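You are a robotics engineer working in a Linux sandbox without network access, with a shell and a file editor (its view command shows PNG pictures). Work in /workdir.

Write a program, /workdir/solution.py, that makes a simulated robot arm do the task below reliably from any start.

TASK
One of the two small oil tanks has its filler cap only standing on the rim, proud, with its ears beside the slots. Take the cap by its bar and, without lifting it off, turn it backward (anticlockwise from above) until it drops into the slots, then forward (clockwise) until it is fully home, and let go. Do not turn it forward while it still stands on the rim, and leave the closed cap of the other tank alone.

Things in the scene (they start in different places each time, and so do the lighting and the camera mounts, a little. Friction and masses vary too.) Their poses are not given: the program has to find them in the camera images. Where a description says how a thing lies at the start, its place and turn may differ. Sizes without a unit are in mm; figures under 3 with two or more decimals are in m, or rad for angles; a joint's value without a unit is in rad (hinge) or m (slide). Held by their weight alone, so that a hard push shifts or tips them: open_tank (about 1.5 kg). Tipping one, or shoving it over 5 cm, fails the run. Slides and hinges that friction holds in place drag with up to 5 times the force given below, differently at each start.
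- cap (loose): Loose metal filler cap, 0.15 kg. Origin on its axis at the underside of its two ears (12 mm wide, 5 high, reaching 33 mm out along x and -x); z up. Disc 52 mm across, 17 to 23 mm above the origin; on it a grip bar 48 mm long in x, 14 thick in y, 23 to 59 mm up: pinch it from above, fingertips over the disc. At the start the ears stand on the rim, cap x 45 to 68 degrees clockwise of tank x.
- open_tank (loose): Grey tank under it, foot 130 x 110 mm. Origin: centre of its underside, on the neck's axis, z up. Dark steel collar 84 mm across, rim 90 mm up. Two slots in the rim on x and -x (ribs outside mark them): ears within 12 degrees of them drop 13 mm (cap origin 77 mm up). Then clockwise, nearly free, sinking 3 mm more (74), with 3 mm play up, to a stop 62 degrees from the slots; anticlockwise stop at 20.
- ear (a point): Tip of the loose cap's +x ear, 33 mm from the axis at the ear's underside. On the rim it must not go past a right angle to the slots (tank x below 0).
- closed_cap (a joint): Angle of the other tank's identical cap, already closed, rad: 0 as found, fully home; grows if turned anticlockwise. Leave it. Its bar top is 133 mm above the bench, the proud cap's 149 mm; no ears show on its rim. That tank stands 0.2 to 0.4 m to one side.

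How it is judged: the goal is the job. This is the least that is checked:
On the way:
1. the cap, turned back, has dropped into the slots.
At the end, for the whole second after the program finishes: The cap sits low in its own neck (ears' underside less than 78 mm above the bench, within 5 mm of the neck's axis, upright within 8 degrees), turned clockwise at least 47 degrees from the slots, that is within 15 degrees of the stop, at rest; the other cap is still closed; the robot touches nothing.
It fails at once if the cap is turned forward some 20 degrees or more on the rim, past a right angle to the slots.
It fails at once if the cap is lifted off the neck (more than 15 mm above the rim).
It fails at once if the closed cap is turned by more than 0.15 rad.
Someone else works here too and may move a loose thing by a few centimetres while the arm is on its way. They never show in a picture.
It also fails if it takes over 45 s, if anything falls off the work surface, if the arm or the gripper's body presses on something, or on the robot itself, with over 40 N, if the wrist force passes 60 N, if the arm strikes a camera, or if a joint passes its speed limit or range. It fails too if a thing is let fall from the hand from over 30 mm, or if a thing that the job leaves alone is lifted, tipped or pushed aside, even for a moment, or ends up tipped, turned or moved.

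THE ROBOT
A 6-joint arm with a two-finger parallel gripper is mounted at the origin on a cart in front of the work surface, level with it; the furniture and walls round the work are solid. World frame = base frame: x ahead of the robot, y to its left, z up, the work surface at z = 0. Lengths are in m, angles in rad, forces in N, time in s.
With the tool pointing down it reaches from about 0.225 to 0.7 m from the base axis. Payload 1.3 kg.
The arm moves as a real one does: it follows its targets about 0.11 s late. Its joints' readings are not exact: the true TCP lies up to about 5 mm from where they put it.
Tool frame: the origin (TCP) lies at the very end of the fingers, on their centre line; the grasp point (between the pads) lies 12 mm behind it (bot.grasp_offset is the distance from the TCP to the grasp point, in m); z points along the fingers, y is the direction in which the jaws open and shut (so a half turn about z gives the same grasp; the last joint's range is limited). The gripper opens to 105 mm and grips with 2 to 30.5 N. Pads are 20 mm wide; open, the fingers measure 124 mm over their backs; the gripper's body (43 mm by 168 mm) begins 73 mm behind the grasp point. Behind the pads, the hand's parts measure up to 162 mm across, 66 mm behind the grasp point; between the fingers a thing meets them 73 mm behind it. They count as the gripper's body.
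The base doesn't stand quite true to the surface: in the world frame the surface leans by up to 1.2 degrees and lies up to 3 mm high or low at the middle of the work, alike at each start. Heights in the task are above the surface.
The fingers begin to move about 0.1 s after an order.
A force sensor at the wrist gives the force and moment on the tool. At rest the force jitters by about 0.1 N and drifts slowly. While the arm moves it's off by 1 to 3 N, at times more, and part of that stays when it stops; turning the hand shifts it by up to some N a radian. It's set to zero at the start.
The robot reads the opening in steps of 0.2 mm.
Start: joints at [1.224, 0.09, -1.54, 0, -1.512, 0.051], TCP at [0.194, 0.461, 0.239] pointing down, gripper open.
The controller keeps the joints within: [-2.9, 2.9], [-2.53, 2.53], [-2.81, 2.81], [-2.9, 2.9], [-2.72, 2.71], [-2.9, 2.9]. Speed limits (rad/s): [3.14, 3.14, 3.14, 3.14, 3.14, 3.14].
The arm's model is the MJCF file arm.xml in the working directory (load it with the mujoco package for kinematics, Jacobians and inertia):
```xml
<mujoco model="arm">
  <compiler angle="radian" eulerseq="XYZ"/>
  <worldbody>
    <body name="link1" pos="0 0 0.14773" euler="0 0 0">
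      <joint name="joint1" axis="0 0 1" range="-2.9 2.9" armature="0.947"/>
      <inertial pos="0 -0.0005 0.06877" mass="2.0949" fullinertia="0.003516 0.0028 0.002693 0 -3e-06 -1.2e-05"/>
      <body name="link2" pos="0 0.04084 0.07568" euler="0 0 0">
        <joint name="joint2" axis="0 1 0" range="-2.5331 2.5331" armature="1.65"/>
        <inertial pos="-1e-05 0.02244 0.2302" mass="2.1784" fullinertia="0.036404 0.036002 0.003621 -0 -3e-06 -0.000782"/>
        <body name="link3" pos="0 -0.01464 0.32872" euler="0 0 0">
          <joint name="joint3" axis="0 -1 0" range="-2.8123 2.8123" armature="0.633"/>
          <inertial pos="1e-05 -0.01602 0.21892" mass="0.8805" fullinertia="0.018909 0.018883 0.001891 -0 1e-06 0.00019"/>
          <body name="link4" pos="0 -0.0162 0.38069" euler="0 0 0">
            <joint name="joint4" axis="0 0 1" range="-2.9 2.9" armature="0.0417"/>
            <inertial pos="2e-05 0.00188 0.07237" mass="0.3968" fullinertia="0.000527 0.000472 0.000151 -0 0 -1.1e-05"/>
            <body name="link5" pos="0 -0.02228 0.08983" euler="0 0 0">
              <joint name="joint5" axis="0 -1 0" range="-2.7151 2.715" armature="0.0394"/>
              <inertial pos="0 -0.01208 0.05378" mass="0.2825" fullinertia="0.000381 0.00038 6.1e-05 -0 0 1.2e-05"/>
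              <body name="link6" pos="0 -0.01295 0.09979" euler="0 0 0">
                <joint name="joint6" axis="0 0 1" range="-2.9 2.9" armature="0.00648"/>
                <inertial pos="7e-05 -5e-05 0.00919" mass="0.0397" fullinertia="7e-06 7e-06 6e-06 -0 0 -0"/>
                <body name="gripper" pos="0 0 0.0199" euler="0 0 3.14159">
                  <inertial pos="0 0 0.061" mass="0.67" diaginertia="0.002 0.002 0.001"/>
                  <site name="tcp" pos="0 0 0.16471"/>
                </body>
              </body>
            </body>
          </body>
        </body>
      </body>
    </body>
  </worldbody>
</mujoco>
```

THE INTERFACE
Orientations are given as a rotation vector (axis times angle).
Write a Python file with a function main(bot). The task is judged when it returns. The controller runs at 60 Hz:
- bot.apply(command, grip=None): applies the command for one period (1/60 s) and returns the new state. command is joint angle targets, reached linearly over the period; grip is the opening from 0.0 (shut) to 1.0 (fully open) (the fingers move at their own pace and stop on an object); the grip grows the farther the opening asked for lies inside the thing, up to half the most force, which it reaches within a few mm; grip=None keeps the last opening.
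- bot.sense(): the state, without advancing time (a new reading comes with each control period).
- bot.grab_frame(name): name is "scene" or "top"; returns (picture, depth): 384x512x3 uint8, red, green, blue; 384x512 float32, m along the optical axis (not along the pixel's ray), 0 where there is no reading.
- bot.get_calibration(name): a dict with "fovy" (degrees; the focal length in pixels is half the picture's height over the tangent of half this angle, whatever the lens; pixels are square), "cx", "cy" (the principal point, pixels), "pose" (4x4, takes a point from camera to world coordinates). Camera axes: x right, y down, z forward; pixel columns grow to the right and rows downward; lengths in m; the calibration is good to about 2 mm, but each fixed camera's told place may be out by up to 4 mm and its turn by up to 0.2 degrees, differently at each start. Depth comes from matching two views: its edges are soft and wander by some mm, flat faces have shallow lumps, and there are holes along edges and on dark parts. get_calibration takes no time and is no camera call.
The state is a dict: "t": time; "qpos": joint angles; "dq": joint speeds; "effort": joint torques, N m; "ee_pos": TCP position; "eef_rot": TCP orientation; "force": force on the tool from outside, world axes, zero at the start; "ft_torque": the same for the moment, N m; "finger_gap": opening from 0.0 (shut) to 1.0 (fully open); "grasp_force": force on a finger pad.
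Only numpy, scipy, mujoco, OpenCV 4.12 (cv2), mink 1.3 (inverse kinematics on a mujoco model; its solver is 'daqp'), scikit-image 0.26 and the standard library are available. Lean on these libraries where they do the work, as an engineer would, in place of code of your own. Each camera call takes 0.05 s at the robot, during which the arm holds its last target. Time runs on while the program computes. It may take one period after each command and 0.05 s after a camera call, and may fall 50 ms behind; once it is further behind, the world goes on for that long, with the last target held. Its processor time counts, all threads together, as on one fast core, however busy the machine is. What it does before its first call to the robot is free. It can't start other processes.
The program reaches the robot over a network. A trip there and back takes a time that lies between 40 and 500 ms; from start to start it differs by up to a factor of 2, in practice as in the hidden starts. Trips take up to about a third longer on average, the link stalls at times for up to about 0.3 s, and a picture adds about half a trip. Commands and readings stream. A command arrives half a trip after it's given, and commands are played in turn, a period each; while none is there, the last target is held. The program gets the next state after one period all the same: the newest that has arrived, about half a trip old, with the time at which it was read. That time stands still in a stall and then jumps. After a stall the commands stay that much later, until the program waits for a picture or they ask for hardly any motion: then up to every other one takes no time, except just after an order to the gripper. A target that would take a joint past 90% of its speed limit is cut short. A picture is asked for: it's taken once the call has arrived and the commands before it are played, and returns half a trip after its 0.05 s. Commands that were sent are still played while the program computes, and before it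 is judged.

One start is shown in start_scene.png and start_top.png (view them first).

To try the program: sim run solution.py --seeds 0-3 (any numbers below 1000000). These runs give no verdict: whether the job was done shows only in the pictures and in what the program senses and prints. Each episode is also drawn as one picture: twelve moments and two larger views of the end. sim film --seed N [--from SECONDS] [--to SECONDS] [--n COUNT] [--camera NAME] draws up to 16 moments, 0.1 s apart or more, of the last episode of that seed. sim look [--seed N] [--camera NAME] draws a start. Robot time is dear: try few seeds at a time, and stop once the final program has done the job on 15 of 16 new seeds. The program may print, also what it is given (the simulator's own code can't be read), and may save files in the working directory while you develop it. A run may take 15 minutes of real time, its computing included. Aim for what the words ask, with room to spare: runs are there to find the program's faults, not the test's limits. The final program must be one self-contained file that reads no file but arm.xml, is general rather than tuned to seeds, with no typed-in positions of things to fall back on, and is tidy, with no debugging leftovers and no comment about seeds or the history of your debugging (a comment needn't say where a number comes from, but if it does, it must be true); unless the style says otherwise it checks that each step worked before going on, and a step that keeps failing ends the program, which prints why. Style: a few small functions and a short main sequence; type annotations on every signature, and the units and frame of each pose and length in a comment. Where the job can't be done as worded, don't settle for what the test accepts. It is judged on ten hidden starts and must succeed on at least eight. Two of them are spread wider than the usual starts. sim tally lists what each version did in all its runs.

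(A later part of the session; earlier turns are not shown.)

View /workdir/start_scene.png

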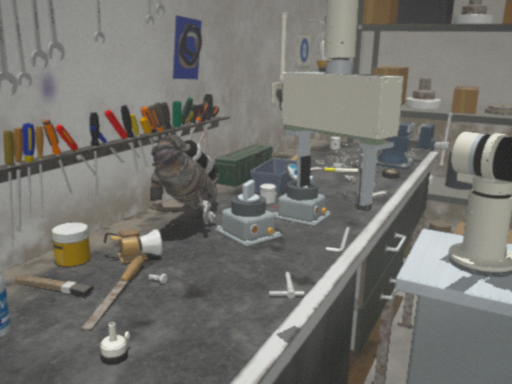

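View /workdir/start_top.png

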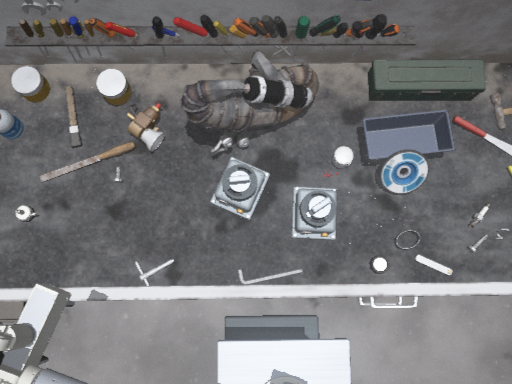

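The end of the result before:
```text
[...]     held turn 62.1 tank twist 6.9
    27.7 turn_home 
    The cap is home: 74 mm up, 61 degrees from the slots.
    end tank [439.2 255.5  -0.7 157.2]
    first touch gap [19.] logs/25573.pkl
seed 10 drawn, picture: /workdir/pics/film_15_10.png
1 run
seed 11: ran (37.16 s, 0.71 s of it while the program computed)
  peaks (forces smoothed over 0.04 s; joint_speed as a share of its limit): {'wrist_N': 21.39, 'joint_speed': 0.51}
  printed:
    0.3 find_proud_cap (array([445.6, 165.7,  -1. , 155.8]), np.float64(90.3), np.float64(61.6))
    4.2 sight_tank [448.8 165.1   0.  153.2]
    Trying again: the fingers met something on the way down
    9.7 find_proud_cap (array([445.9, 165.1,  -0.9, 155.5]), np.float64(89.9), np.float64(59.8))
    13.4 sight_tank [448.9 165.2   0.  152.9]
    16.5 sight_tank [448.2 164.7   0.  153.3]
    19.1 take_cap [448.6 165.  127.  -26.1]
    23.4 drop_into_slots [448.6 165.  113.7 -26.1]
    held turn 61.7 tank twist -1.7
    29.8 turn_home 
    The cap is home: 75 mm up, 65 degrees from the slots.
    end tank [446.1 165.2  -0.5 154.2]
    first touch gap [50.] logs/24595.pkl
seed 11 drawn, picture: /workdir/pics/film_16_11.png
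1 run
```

```bash
cd /workdir; sed -n '160,400p' solution.py; awk 'length>110' solution.py
```

```text
    return tanks


# ---------------------------------------------------------------- moving

class Arm:
    """Moves the hand between poses in the bench frame and keeps the latest wrist readings."""

    def __init__(self, bot: Any, bench: mink.SE3) -> None:
        self.bot, self.bench = bot, bench
        self.kinematics = mink.Configuration(mujoco.MjModel.from_xml_path("arm.xml"))
        self.state = bot.sense()
        self.q = self.state["qpos"].copy()  # joint targets, rad
        self.gap = FULL_GAP  # opening asked for, m
        self.loads = deque(maxlen=RATE)  # upward force (N) and anticlockwise moment (N m) on the tool
        self.start = self.pose()

    def pose(self) -> np.ndarray:
        """The hand's pose according to the joint readings."""
        x_axis = self.bench.rotation().inverse() @ Rotation.from_rotvec(self.state["eef_rot"]).as_matrix()[:, 0]
        return np.r_[to_bench(self.state["ee_pos"], self.bench), np.arctan2(x_axis[1], x_axis[0])]

    def load(self, seconds: float = 0.08) -> np.ndarray:
        """Upward force (N) and anticlockwise moment (N m) on the tool, averaged over the last moments."""
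        return np.mean(list(self.loads)[-round(seconds * RATE):], axis=0)

    def solve(self, pose: np.ndarray) -> np.ndarray:
        """Joint angles (rad) that put the hand at a pose."""
        task = mink.FrameTask("tcp", "site", position_cost=1.0, orientation_cost=0.3)
        down = mink.SO3.from_rpy_radians(np.pi, 0.0, pose[3])
        task.set_target(self.bench @ mink.SE3.from_rotation_and_translation(down, pose[:3]))
        heading = np.arctan2(pose[1], pose[0])
        self.kinematics.update(np.r_[heading, self.q[1:5], np.clip(wrap(heading - pose[3]), -2.8, 2.8)])
        for _ in range(30):
            self.kinematics.integrate_inplace(mink.solve_ik(self.kinematics, [task], 1.0, "daqp", 1e-6), 1.0)
            if np.linalg.norm(task.compute_error(self.kinematics)) < 1e-5:
                return self.kinematics.q.copy()
        raise StepFailed("the pose is out of reach")

    def tick(self) -> None:
        """Send the present targets for one period."""
        self.state = self.bot.apply(self.q, self.gap / FULL_GAP)
        up = self.bench.rotation().as_matrix()[:, 2]
        self.loads.append((self.state["force"] @ up, self.state["ft_torque"] @ up))

    def hold(self, seconds: float) -> None:
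        """Keep the present targets."""
        for _ in range(round(seconds * RATE)):
            self.tick()

    def settle(self) -> None:
        """Wait, for a limited time, until the readings show the arm at its target."""
        for _ in range(RATE):
            self.tick()
            if np.abs(self.state["qpos"] - self.q).max() < 0.002:
                break
        self.hold(0.15)

    def move(self, pose: np.ndarray, seconds: float, until: Callable[[], bool] | None = None) -> bool:
        """Move the hand to a pose. Returns True if it halted early because `until` came true."""
        start, goal = self.q, self.solve(pose)
        phase = np.linspace(0, 1, round(seconds * RATE) + 1)[1:]
        speed = np.clip(np.minimum(phase, 1 - phase) / (0.1 if until else 0.4), 0.02, 1)
        for share in np.cumsum(speed) / speed.sum():
            self.q = start + share * (goal - start)
            self.tick()
            if until and until():
                return True
        for _ in range(RATE // 3 if until else 0):  # the readings trail the commands
            self.tick()
            if until():
                return True
        return False

    def set_gap(self, gap: float, seconds: float) -> None:
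        """Bring the jaws steadily to an opening (m) and wait for them."""
        for opening in np.linspace(self.gap, gap, round(seconds * RATE)):
            self.gap = opening
            self.tick()
        self.hold(0.6)

    def look(self, camera: str, frames: int) -> np.ndarray:
        """Bench-frame points (m), taken once the arm is at rest."""
        self.settle()
        return to_bench(grab_cloud(self.bot, camera, frames), self.bench)

    def let_go(self) -> None:
        """Open the jaws and rise clear of the cap."""
        if self.gap < OPEN_GAP:
            self.set_gap(OPEN_GAP, 0.5)
        x, y, z, yaw = self.pose()
        if z < HOVER_Z - 0.005:
            self.move(np.array([x, y, HOVER_Z + 0.01, yaw]), 0.9)

    def stand_aside(self) -> None:
        """Go back to the start, where the arm hides nothing from the top camera."""
        self.let_go()
        if np.linalg.norm(self.pose()[:2] - self.start[:2]) > 0.01:
            self.move(self.start, 2.0)


# ---------------------------------------------------------------- the job

def find_proud_cap(arm: Arm) -> Tank:
    """The tank whose cap stands on the rim, as the top camera sees it."""
    proud = [t for t in find_tanks(arm.look("top", 3))
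             if abs(t.cap_z - RIM_Z) < 0.007 and 30 * DEG < t.cap_turn < 85 * DEG]
    if len(proud) != 1:
        raise StepFailed(f"{len(proud)} proud caps in view instead of one")
    return proud[0]


def sight_tank(arm: Arm, expected: np.ndarray) -> np.ndarray:
    """The pose of the tank under the hand, in the terms of the arm's own readings.

    The side camera sees both tank and hand, so its errors and the arm's cancel.
    """
    points, hand = arm.look("scene", 2), arm.pose()
    tank = fit_tank(points, expected)
    body = crop(points, hand, 0.11, 0.098, HAND_BODY[3] - 0.015)
    seen, misfit = fit(lambda xy: surface_distance(body, np.r_[xy, hand[2:]], HAND_BODY), hand[:2])
    if misfit > MAX_MISFIT:
        raise StepFailed("the side camera cannot make out the hand")
    return np.r_[tank[:2] - (seen - hand[:2]), 0.0, tank[3]]


def require_unmoved(before: np.ndarray, after: np.ndarray, tolerance: float) -> None:
    """Fail if two poses of the tank are more than a tolerance (m) or a few degrees apart."""
    if np.linalg.norm(after[:2] - before[:2]) > tolerance or abs(after[3] - before[3]) > 6 * DEG:
        raise StepFailed("the tank has been moved")


def take_cap(arm: Arm) -> np.ndarray:
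    """Pinch the proud cap's bar. Returns the hand's pose that puts the ears over the slots."""
    arm.stand_aside()
    tank = find_proud_cap(arm)
    # Of the two equal grasps, take the one that keeps the wrist mid-range. The jaws lead the bar
    # a little, so that closing them can only turn the cap backward.
    heading = np.arctan2(tank.pose[1], tank.pose[0])
    slots = heading + wrap(tank.pose[3] - heading - STOP_TURN / 2, np.pi) + STOP_TURN / 2
    yaw = slots - tank.cap_turn + 4 * DEG
    arm.gap = OPEN_GAP
    arm.move(np.r_[tank.pose[:2], HOVER_Z, yaw], 2.4)

    first = sight_tank(arm, tank.pose)
    require_unmoved(tank.pose, first, 0.018)
    arm.move(np.r_[first[:2], HOVER_Z, yaw], 0.4)
    free = arm.load(0.3)[0]
    if arm.move(np.r_[first[:2], GRASP_Z, yaw], 1.6, lambda: arm.load()[0] - free > 5.0):
        raise StepFailed("the fingers met something on the way down")

    second = sight_tank(arm, first)
    require_unmoved(first, second, 0.007)
    axis = (first + second) / 2
    arm.move(np.r_[axis[:2], GRASP_Z, yaw], 0.3)
    arm.set_gap(PINCH_GAP, 1.2)
    if abs(arm.state["finger_gap"] * FULL_GAP - 2 * BAR[1]) > 0.002 or arm.state["grasp_force"] < 3.0:
        raise StepFailed("the jaws did not close on the bar")
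    return np.r_[axis[:2], GRASP_Z, slots + np.mean([tank.pose[3], first[3], second[3]]) - tank.pose[3]]


def drop_into_slots(arm: Arm, slots: np.ndarray) -> np.ndarray:
    """Turn the cap backward, farther each try, until it goes down. Returns `slots` at that height."""
    for turn, seconds in ((-2 * DEG, 2.0), (8 * DEG, 0.7), (18 * DEG, 0.7)):
        over = slots + [0, 0, 0, turn]
        arm.move(over, seconds)
        arm.settle()
        free = arm.load(0.15)[0]
        landed = arm.move(over - [0, 0, RIM_Z - SLOT_Z + 0.007, 0], 2.4, lambda: arm.load()[0] - free > 3.5)
        height = arm.pose()[2]
        if not landed:
            raise StepFailed("the cap found no bottom in the neck")
        if slots[2] - height > RIM_Z - SLOT_Z - 0.004:
            return np.r_[slots[:2], height, slots[3] + max(turn, 0.0)]
        arm.move(over, 0.3)
    raise StepFailed("the cap does not drop into the slots")


def feel_for_stop(arm: Arm, slots: np.ndarray) -> None:
    """Turn the cap forward until it resists. `slots` is the hand's pose with the cap down in them."""
    def on_ramp(turn: float) -> np.ndarray:
        """The hand's pose a turn (rad) clockwise from the slots, with the ears just above their ramp."""
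        return slots + [0, 0, 0.001 - (SLOT_Z - HOME_Z) * turn / STOP_TURN, -turn]

    arm.move(on_ramp(2 * DEG), 0.3 + abs(wrap(slots[3] - arm.pose()[3])) / (50 * DEG))
    arm.hold(0.4)
    free = arm.load(0.2)[1]
    if not arm.move(on_ramp(STOP_TURN - 8 * DEG), 2.4, lambda: arm.load()[1] - free > 0.15):
        # The tank itself turns under a small moment, so creep up to the stop.
        free = arm.load(0.5)[1]
        arm.move(on_ramp(STOP_TURN + 8 * DEG), 3.5, lambda: arm.load()[1] - free > 0.05)
    arm.move(on_ramp(wrap(slots[3] - arm.pose()[3])), 0.2)


def turn_home(arm: Arm, slots: np.ndarray) -> None:
    """Turn the dropped cap to its stop, and check its turn against the tank while still holding it."""
    for _ in range(2):
        feel_for_stop(arm, slots)
        tank = fit_tank(arm.look("scene", 2), np.r_[slots[:2], 0.0, slots[3]])
        turn = wrap(tank[3] - arm.pose()[3])
        if abs(turn - STOP_TURN) < 6 * DEG:
            return
        slots = np.r_[slots[:3], tank[3]]
    raise StepFailed(f"the cap sticks {turn / DEG:.0f} degrees from the slots")


def confirm_home(arm: Arm, spot: np.ndarray) -> None:
    """Check from above that the cap near a spot (x, y, m, bench frame) has stayed down at its stop."""
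    arm.stand_aside()
    tank = measure_tank(arm.look("top", 3), spot)
    found = f"{tank.cap_z * 1000:.0f} mm up, {tank.cap_turn / DEG:.0f} degrees from the slots"
    if abs(tank.cap_z - HOME_Z) > 0.004 or abs(tank.cap_turn - STOP_TURN) > 10 * DEG:
        raise StepFailed(f"the cap does not look home: {found}")
    print(f"The cap is home: {found}.")


def main(bot: Any) -> None:
    arm = Arm(bot, find_bench(grab_cloud(bot, "top", 1)))
    try:
        slots = retry(lambda: take_cap(arm))
        slots = drop_into_slots(arm, slots)
        turn_home(arm, slots)
        arm.let_go()
        if arm.state["t"] < TIME_LIMIT - 8.0:
            retry(lambda: confirm_home(arm, slots[:2]), tries=2)
        else:
            print("The cap was turned home and let go; no time is left for a last look.")
    except StepFailed as why:
        print(f"Stopped: {why}.")
        arm.let_go()
        x_axis = self.bench.rotation().inverse() @ Rotation.from_rotvec(self.state["eef_rot"]).as_matrix()[:, 0]
```

```bash
cd /workdir; python3 - <<'E'
s=open('solution.py').read()
def rep(a,b):
    global s
    assert s.count(a)==1,a
    s=s.replace(a,b)
rep('''        x_axis = self.bench.rotation().inverse() @ Rotation.from_rotvec(self.state["eef_rot"]).as_matrix()[:, 0]
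        return np.r_[to_bench(self.state["ee_pos"], self.bench), np.arctan2(x_axis[1], x_axis[0])]
''','''        turn = self.bench.rotation().inverse() @ mink.SO3.exp(np.array(self.state["eef_rot"]))
        return np.r_[to_bench(self.state["ee_pos"], self.bench), turn.compute_yaw_radians()]
''')
rep('''HOVER_Z + 0.01, yaw]), 0.9)
''','''HOVER_Z + 0.01, yaw]), 0.9)
            self.settle()
''')
rep('''    slots = heading + wrap(''','''    slot_yaw = heading + wrap(''')
rep('yaw = slots - tank.cap_turn','yaw = slot_yaw - tank.cap_turn')
rep('''    return np.r_[axis[:2], GRASP_Z, slots + np.mean([tank.pose[3], first[3], second[3]]) - tank.pose[3]]''',
'''    slot_yaw += np.mean([tank.pose[3], first[3], second[3]]) - tank.pose[3]
    return np.r_[axis[:2], GRASP_Z, slot_yaw]''')
rep('second, 0.007)','second, 0.008)')
rep('30 * DEG < t.cap_turn < 85 * DEG','25 * DEG < t.cap_turn < 90 * DEG')
rep("so that closing them can only turn the cap backward","so that closing them turns the cap backward rather than forward")
rep('''    # Of the two equal grasps, take the one that keeps the wrist mid-range. The jaws lead the bar
    # a little,''','''    # Of the two equal grasps, take the one that keeps the wrist mid-range. The jaws lead the bar by
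    # a little,''')
open('solution.py','w').write(s)
import pickle,glob,numpy as np,solution as S,mink
from scipy.spatial.transform import Rotation as R
L=pickle.load(open(glob.glob('logs/*')[0],'rb'))
print(max(abs(S.wrap(mink.SO3.exp(np.array(x[5]['eef_rot'])).compute_yaw_radians()-x[3][3])) for x in L['log']))
E
sim run solution.py --seeds 100-103
```

```text
0.0002503129287418915
seed 100: ran (27.33 s, 0.19 s of it while the program computed)
  peaks (forces smoothed over 0.04 s; joint_speed as a share of its limit): {'wrist_N': 7.21, 'joint_speed': 0.52}
  printed:
    The cap is home: 72 mm up, 67 degrees from the slots.
seed 101: ran (26.21 s, 0.23 s of it while the program computed)
  peaks (forces smoothed over 0.04 s; joint_speed as a share of its limit): {'wrist_N': 9.91, 'joint_speed': 0.34}
  printed:
    The cap is home: 74 mm up, 66 degrees from the slots.
seed 102: ran (28.26 s, 0.11 s of it while the program computed)
  peaks (forces smoothed over 0.04 s; joint_speed as a share of its limit): {'wrist_N': 12.8, 'joint_speed': 0.38}
  printed:
    The cap is home: 73 mm up, 60 degrees from the slots.
seed 103: ran (27.14 s, 0.19 s of it while the program computed)
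  peaks (forces smoothed over 0.04 s; joint_speed as a share of its limit): {'wrist_N': 9.94, 'joint_speed': 0.35}
  printed:
    The cap is home: 73 mm up, 62 degrees from the slots.
seed 100 drawn, picture: /workdir/pics/film_20_100.png
seed 101 drawn, picture: /workdir/pics/film_20_101.png
seed 102 drawn, picture: /workdir/pics/film_20_102.png
seed 103 drawn, picture: /workdir/pics/film_20_103.png
4 run
```

```bash
cd /workdir; sim run solution.py --seeds 104-107; sim run solution.py --seeds 108-111
```

```text
seed 104: ran (26.32 s, 0.14 s of it while the program computed)
  peaks (forces smoothed over 0.04 s; joint_speed as a share of its limit): {'wrist_N': 7.5, 'joint_speed': 0.51}
  printed:
    The cap is home: 73 mm up, 60 degrees from the slots.
seed 105: ran (27.74 s, 0.11 s of it while the program computed)
  peaks (forces smoothed over 0.04 s; joint_speed as a share of its limit): {'wrist_N': 8.54, 'joint_speed': 0.39}
  printed:
    The cap is home: 73 mm up, 62 degrees from the slots.
seed 106: ran (26.92 s, 0.18 s of it while the program computed)
  peaks (forces smoothed over 0.04 s; joint_speed as a share of its limit): {'wrist_N': 10.59, 'joint_speed': 0.35}
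  printed:
    The cap is home: 74 mm up, 59 degrees from the slots.
seed 107: ran (27.0 s, 0.14 s of it while the program computed)
  peaks (forces smoothed over 0.04 s; joint_speed as a share of its limit): {'wrist_N': 7.85, 'joint_speed': 0.34}
  printed:
    The cap is home: 73 mm up, 60 degrees from the slots.
seed 104 drawn, picture: /workdir/pics/film_24_104.png
seed 105 drawn, picture: /workdir/pics/film_24_105.png
seed 106 drawn, picture: /workdir/pics/film_24_106.png
seed 107 drawn, picture: /workdir/pics/film_24_107.png
4 run
seed 108: ran (26.38 s, 0.2 s of it while the program computed)
  peaks (forces smoothed over 0.04 s; joint_speed as a share of its limit): {'wrist_N': 7.27, 'joint_speed': 0.42}
  printed:
    The cap is home: 76 mm up, 61 degrees from the slots.
seed 109: ran (27.08 s, 0.19 s of it while the program computed)
  peaks (forces smoothed over 0.04 s; joint_speed as a share of its limit): {'wrist_N': 10.22, 'joint_speed': 0.35}
  printed:
    The cap is home: 72 mm up, 68 degrees from the slots.
seed 110: ran (26.19 s, 0.2 s of it while the program computed)
  peaks (forces smoothed over 0.04 s; joint_speed as a share of its limit): {'wrist_N': 9.03, 'joint_speed': 0.38}
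  printed:
    The cap is home: 74 mm up, 62 degrees from the slots.
seed 111: ran (25.8 s, 0.19 s of it while the program computed)
  peaks (forces smoothed over 0.04 s; joint_speed as a share of its limit): {'wrist_N': 10.02, 'joint_speed': 0.29}
  printed:
    The cap is home: 74 mm up, 57 degrees from the slots.
seed 108 drawn, picture: /workdir/pics/film_28_108.png
seed 109 drawn, picture: /workdir/pics/film_28_109.png
seed 110 drawn, picture: /workdir/pics/film_28_110.png
seed 111 drawn, picture: /workdir/pics/film_28_111.png
4 run
```

```bash
cd /workdir; sim run solution.py --seeds 112-115; sim tally; python3 - <<'E'
import cv2,glob,numpy as np
fs=sorted(glob.glob('pics/film_*_1[01][0-9].png'),key=lambda f:f[-7:]); T=[]
for f in fs:
    im=cv2.imread(f)[675:,:600][110:340,170:470]; im=cv2.resize(im,None,fx=1.5,fy=1.5,interpolation=cv2.INTER_CUBIC)
    cv2.putText(im,f[-7:-4],(5,20),0,.7,(0,255,255),2); T.append(im)
cv2.imwrite('v.png',np.vstack([np.hstack(T[i:i+4]) for i in range(0,16,4)]))
E
```

View /workdir/v.png

```text
seed 112: ran (27.27 s, 0.18 s of it while the program computed)
  peaks (forces smoothed over 0.04 s; joint_speed as a share of its limit): {'wrist_N': 7.6, 'joint_speed': 0.54}
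  printed:
    The cap is home: 74 mm up, 65 degrees from the slots.
seed 113: ran (25.52 s, 0.14 s of it while the program computed)
  peaks (forces smoothed over 0.04 s; joint_speed as a share of its limit): {'wrist_N': 7.71, 'joint_speed': 0.32}
  printed:
    The cap is home: 73 mm up, 57 degrees from the slots.
seed 114: ran (25.84 s, 0.13 s of it while the program computed)
  peaks (forces smoothed over 0.04 s; joint_speed as a share of its limit): {'wrist_N': 11.69, 'joint_speed': 0.38}
  printed:
    The cap is home: 73 mm up, 53 degrees from the slots.
seed 115: ran (27.01 s, 0.18 s of it while the program computed)
  peaks (forces smoothed over 0.04 s; joint_speed as a share of its limit): {'wrist_N': 10.56, 'joint_speed': 0.38}
  printed:
    The cap is home: 73 mm up, 60 degrees from the slots.
seed 112 drawn, picture: /workdir/pics/film_32_112.png
seed 113 drawn, picture: /workdir/pics/film_32_113.png
seed 114 drawn, picture: /workdir/pics/film_32_114.png
seed 115 drawn, picture: /workdir/pics/film_32_115.png
4 run
version 1, cap.py: 4 runs, on seeds 0-3; peak wrist force 0 N, highest fall 0 mm, largest shift of a thing to be left alone 0 mm
version 2, exp1.py: 2 runs, on seeds 0-1; peak wrist force 10 N, highest fall 0 mm, largest shift of a thing to be left alone 0 mm
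version 3, dev.py: 4 runs, on seeds 2-5; peak wrist force 13 N, highest fall 0 mm, largest shift of a thing to be left alone 0 mm
version 4, dev.py: 4 runs, on seeds 6-9; peak wrist force 9 N, highest fall 0 mm, largest shift of a thing to be left alone 0 mm
version 5, fault1.py: 1 runs, on seeds 10; peak wrist force 7 N, highest fall 0 mm, largest shift of a thing to be left alone 0 mm
version 6, fault2.py: 1 runs, on seeds 11; peak wrist force 21 N, highest fall 0 mm, largest shift of a thing to be left alone 0 mm
version 7, solution.py as it stands: 16 runs, on seeds 100-115; peak wrist force 13 N, highest fall 0 mm, largest shift of a thing to be left alone 0 mm
```

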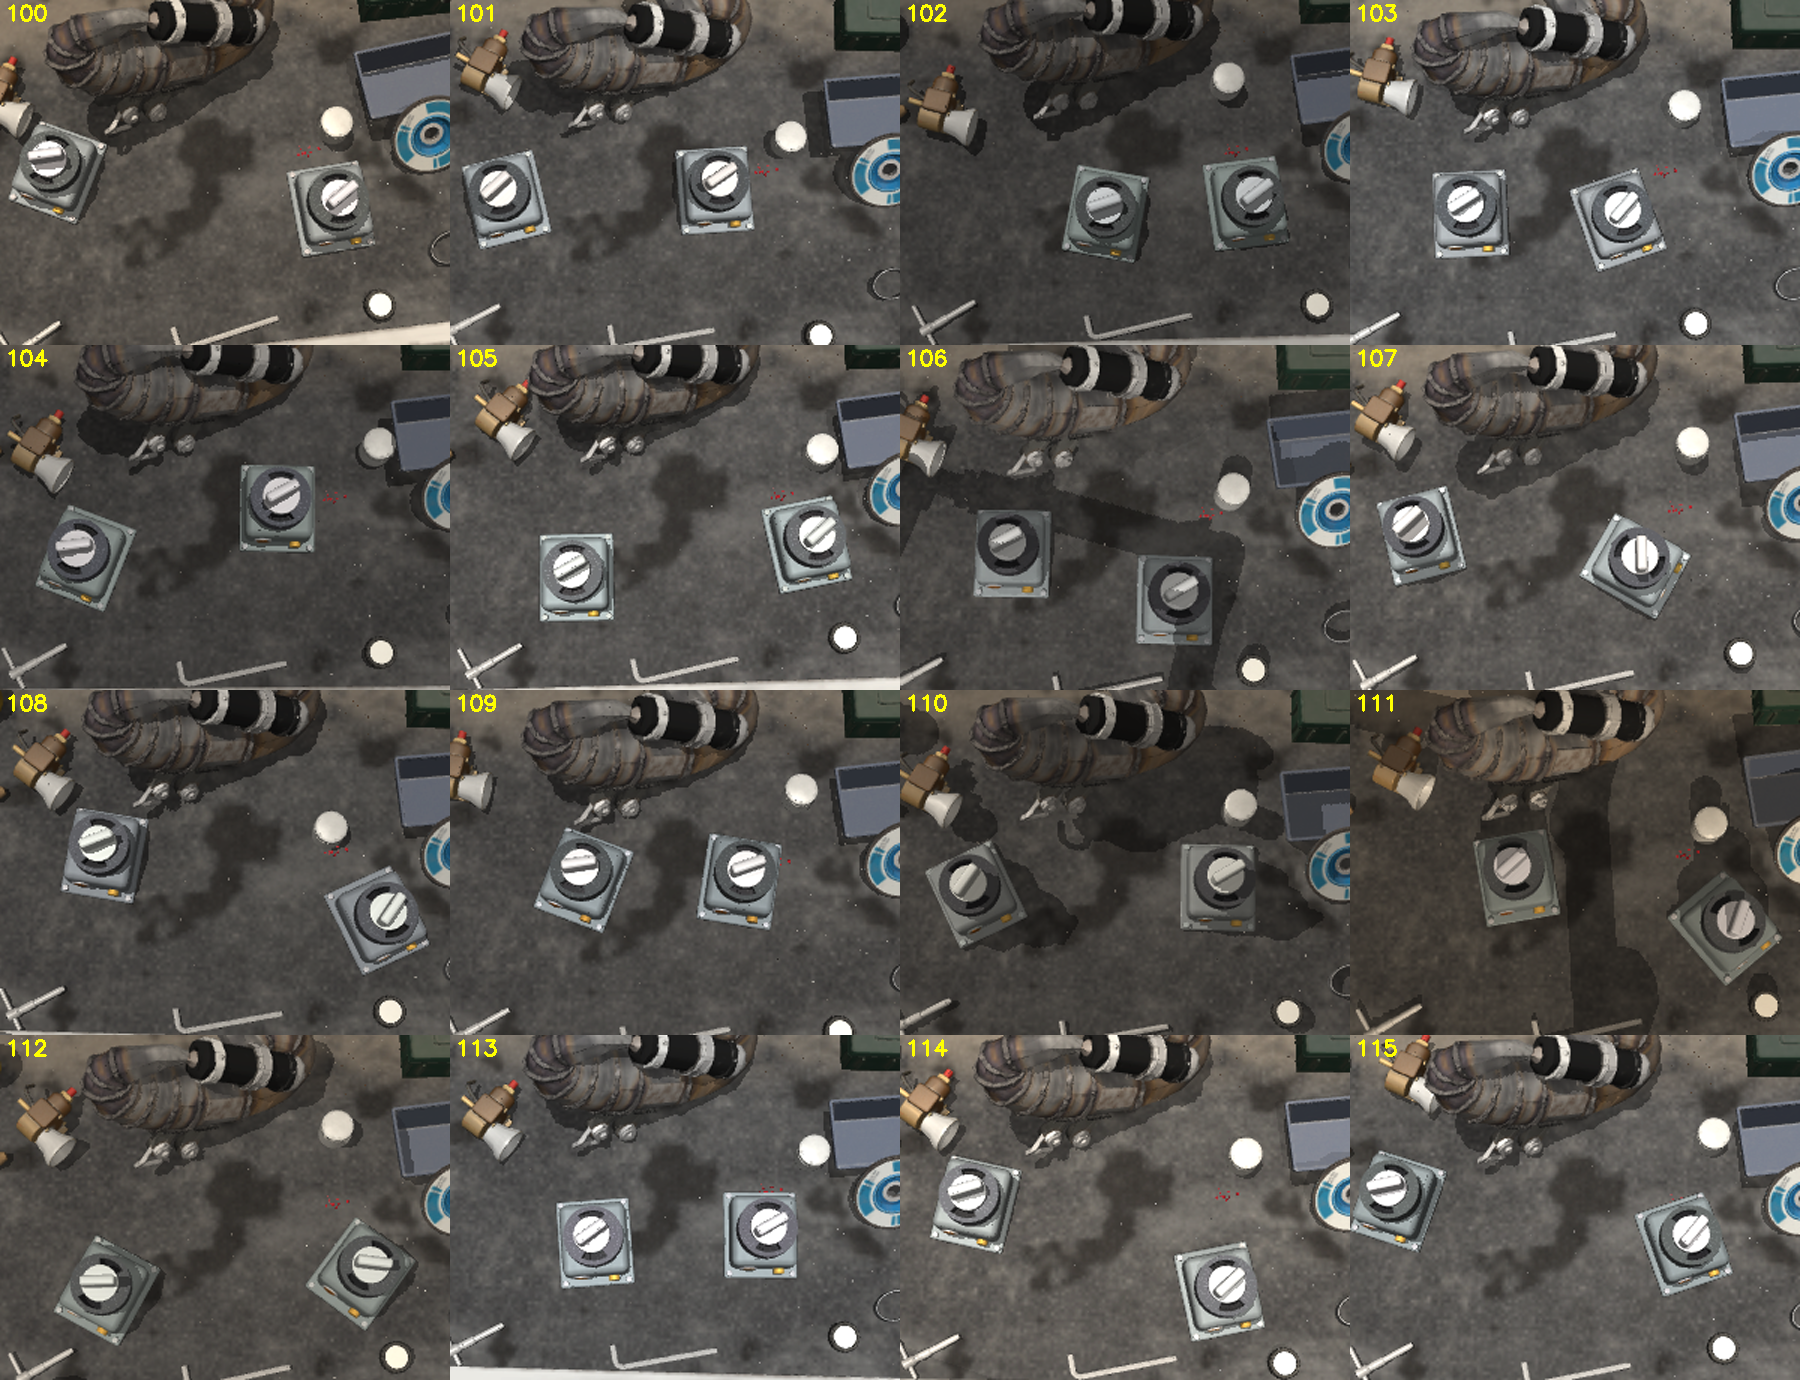

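```bash
cd /workdir; python3 - <<'E'
import cv2,numpy as np
im=cv2.imread('pics/film_32_114.png')[675:,:600]
T=[cv2.resize(im[y-45:y+45,x-45:x+45],None,fx=9,fy=9,interpolation=cv2.INTER_CUBIC) for x,y in((220,222),(384,282))]
cv2.imwrite('v.png',np.hstack(T))
E
mkdir -p dev && mv cap.py dev.py diff.py exp1.py exp_* fault?.py fit?.py off*.py plo*.py vis*.py v2.png data logs dev/; rm -rf __pycache__; ls; grep -n -i "seed\|debug" solution.py
```

View /workdir/v.png

```text
arm.xml
dev
pics
solution.py
start_scene.png
start_top.png
v.png
```

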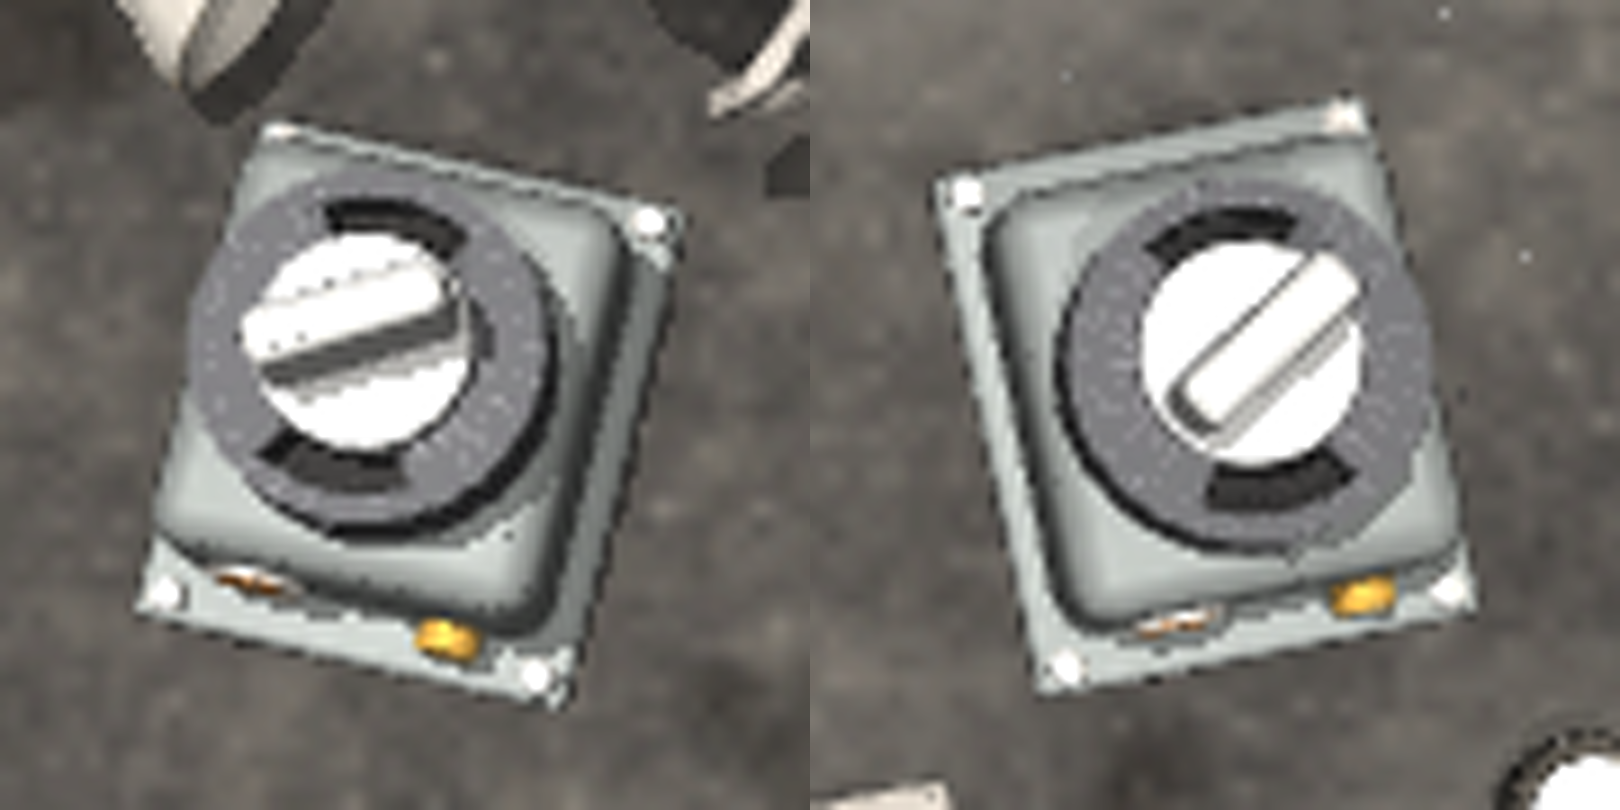

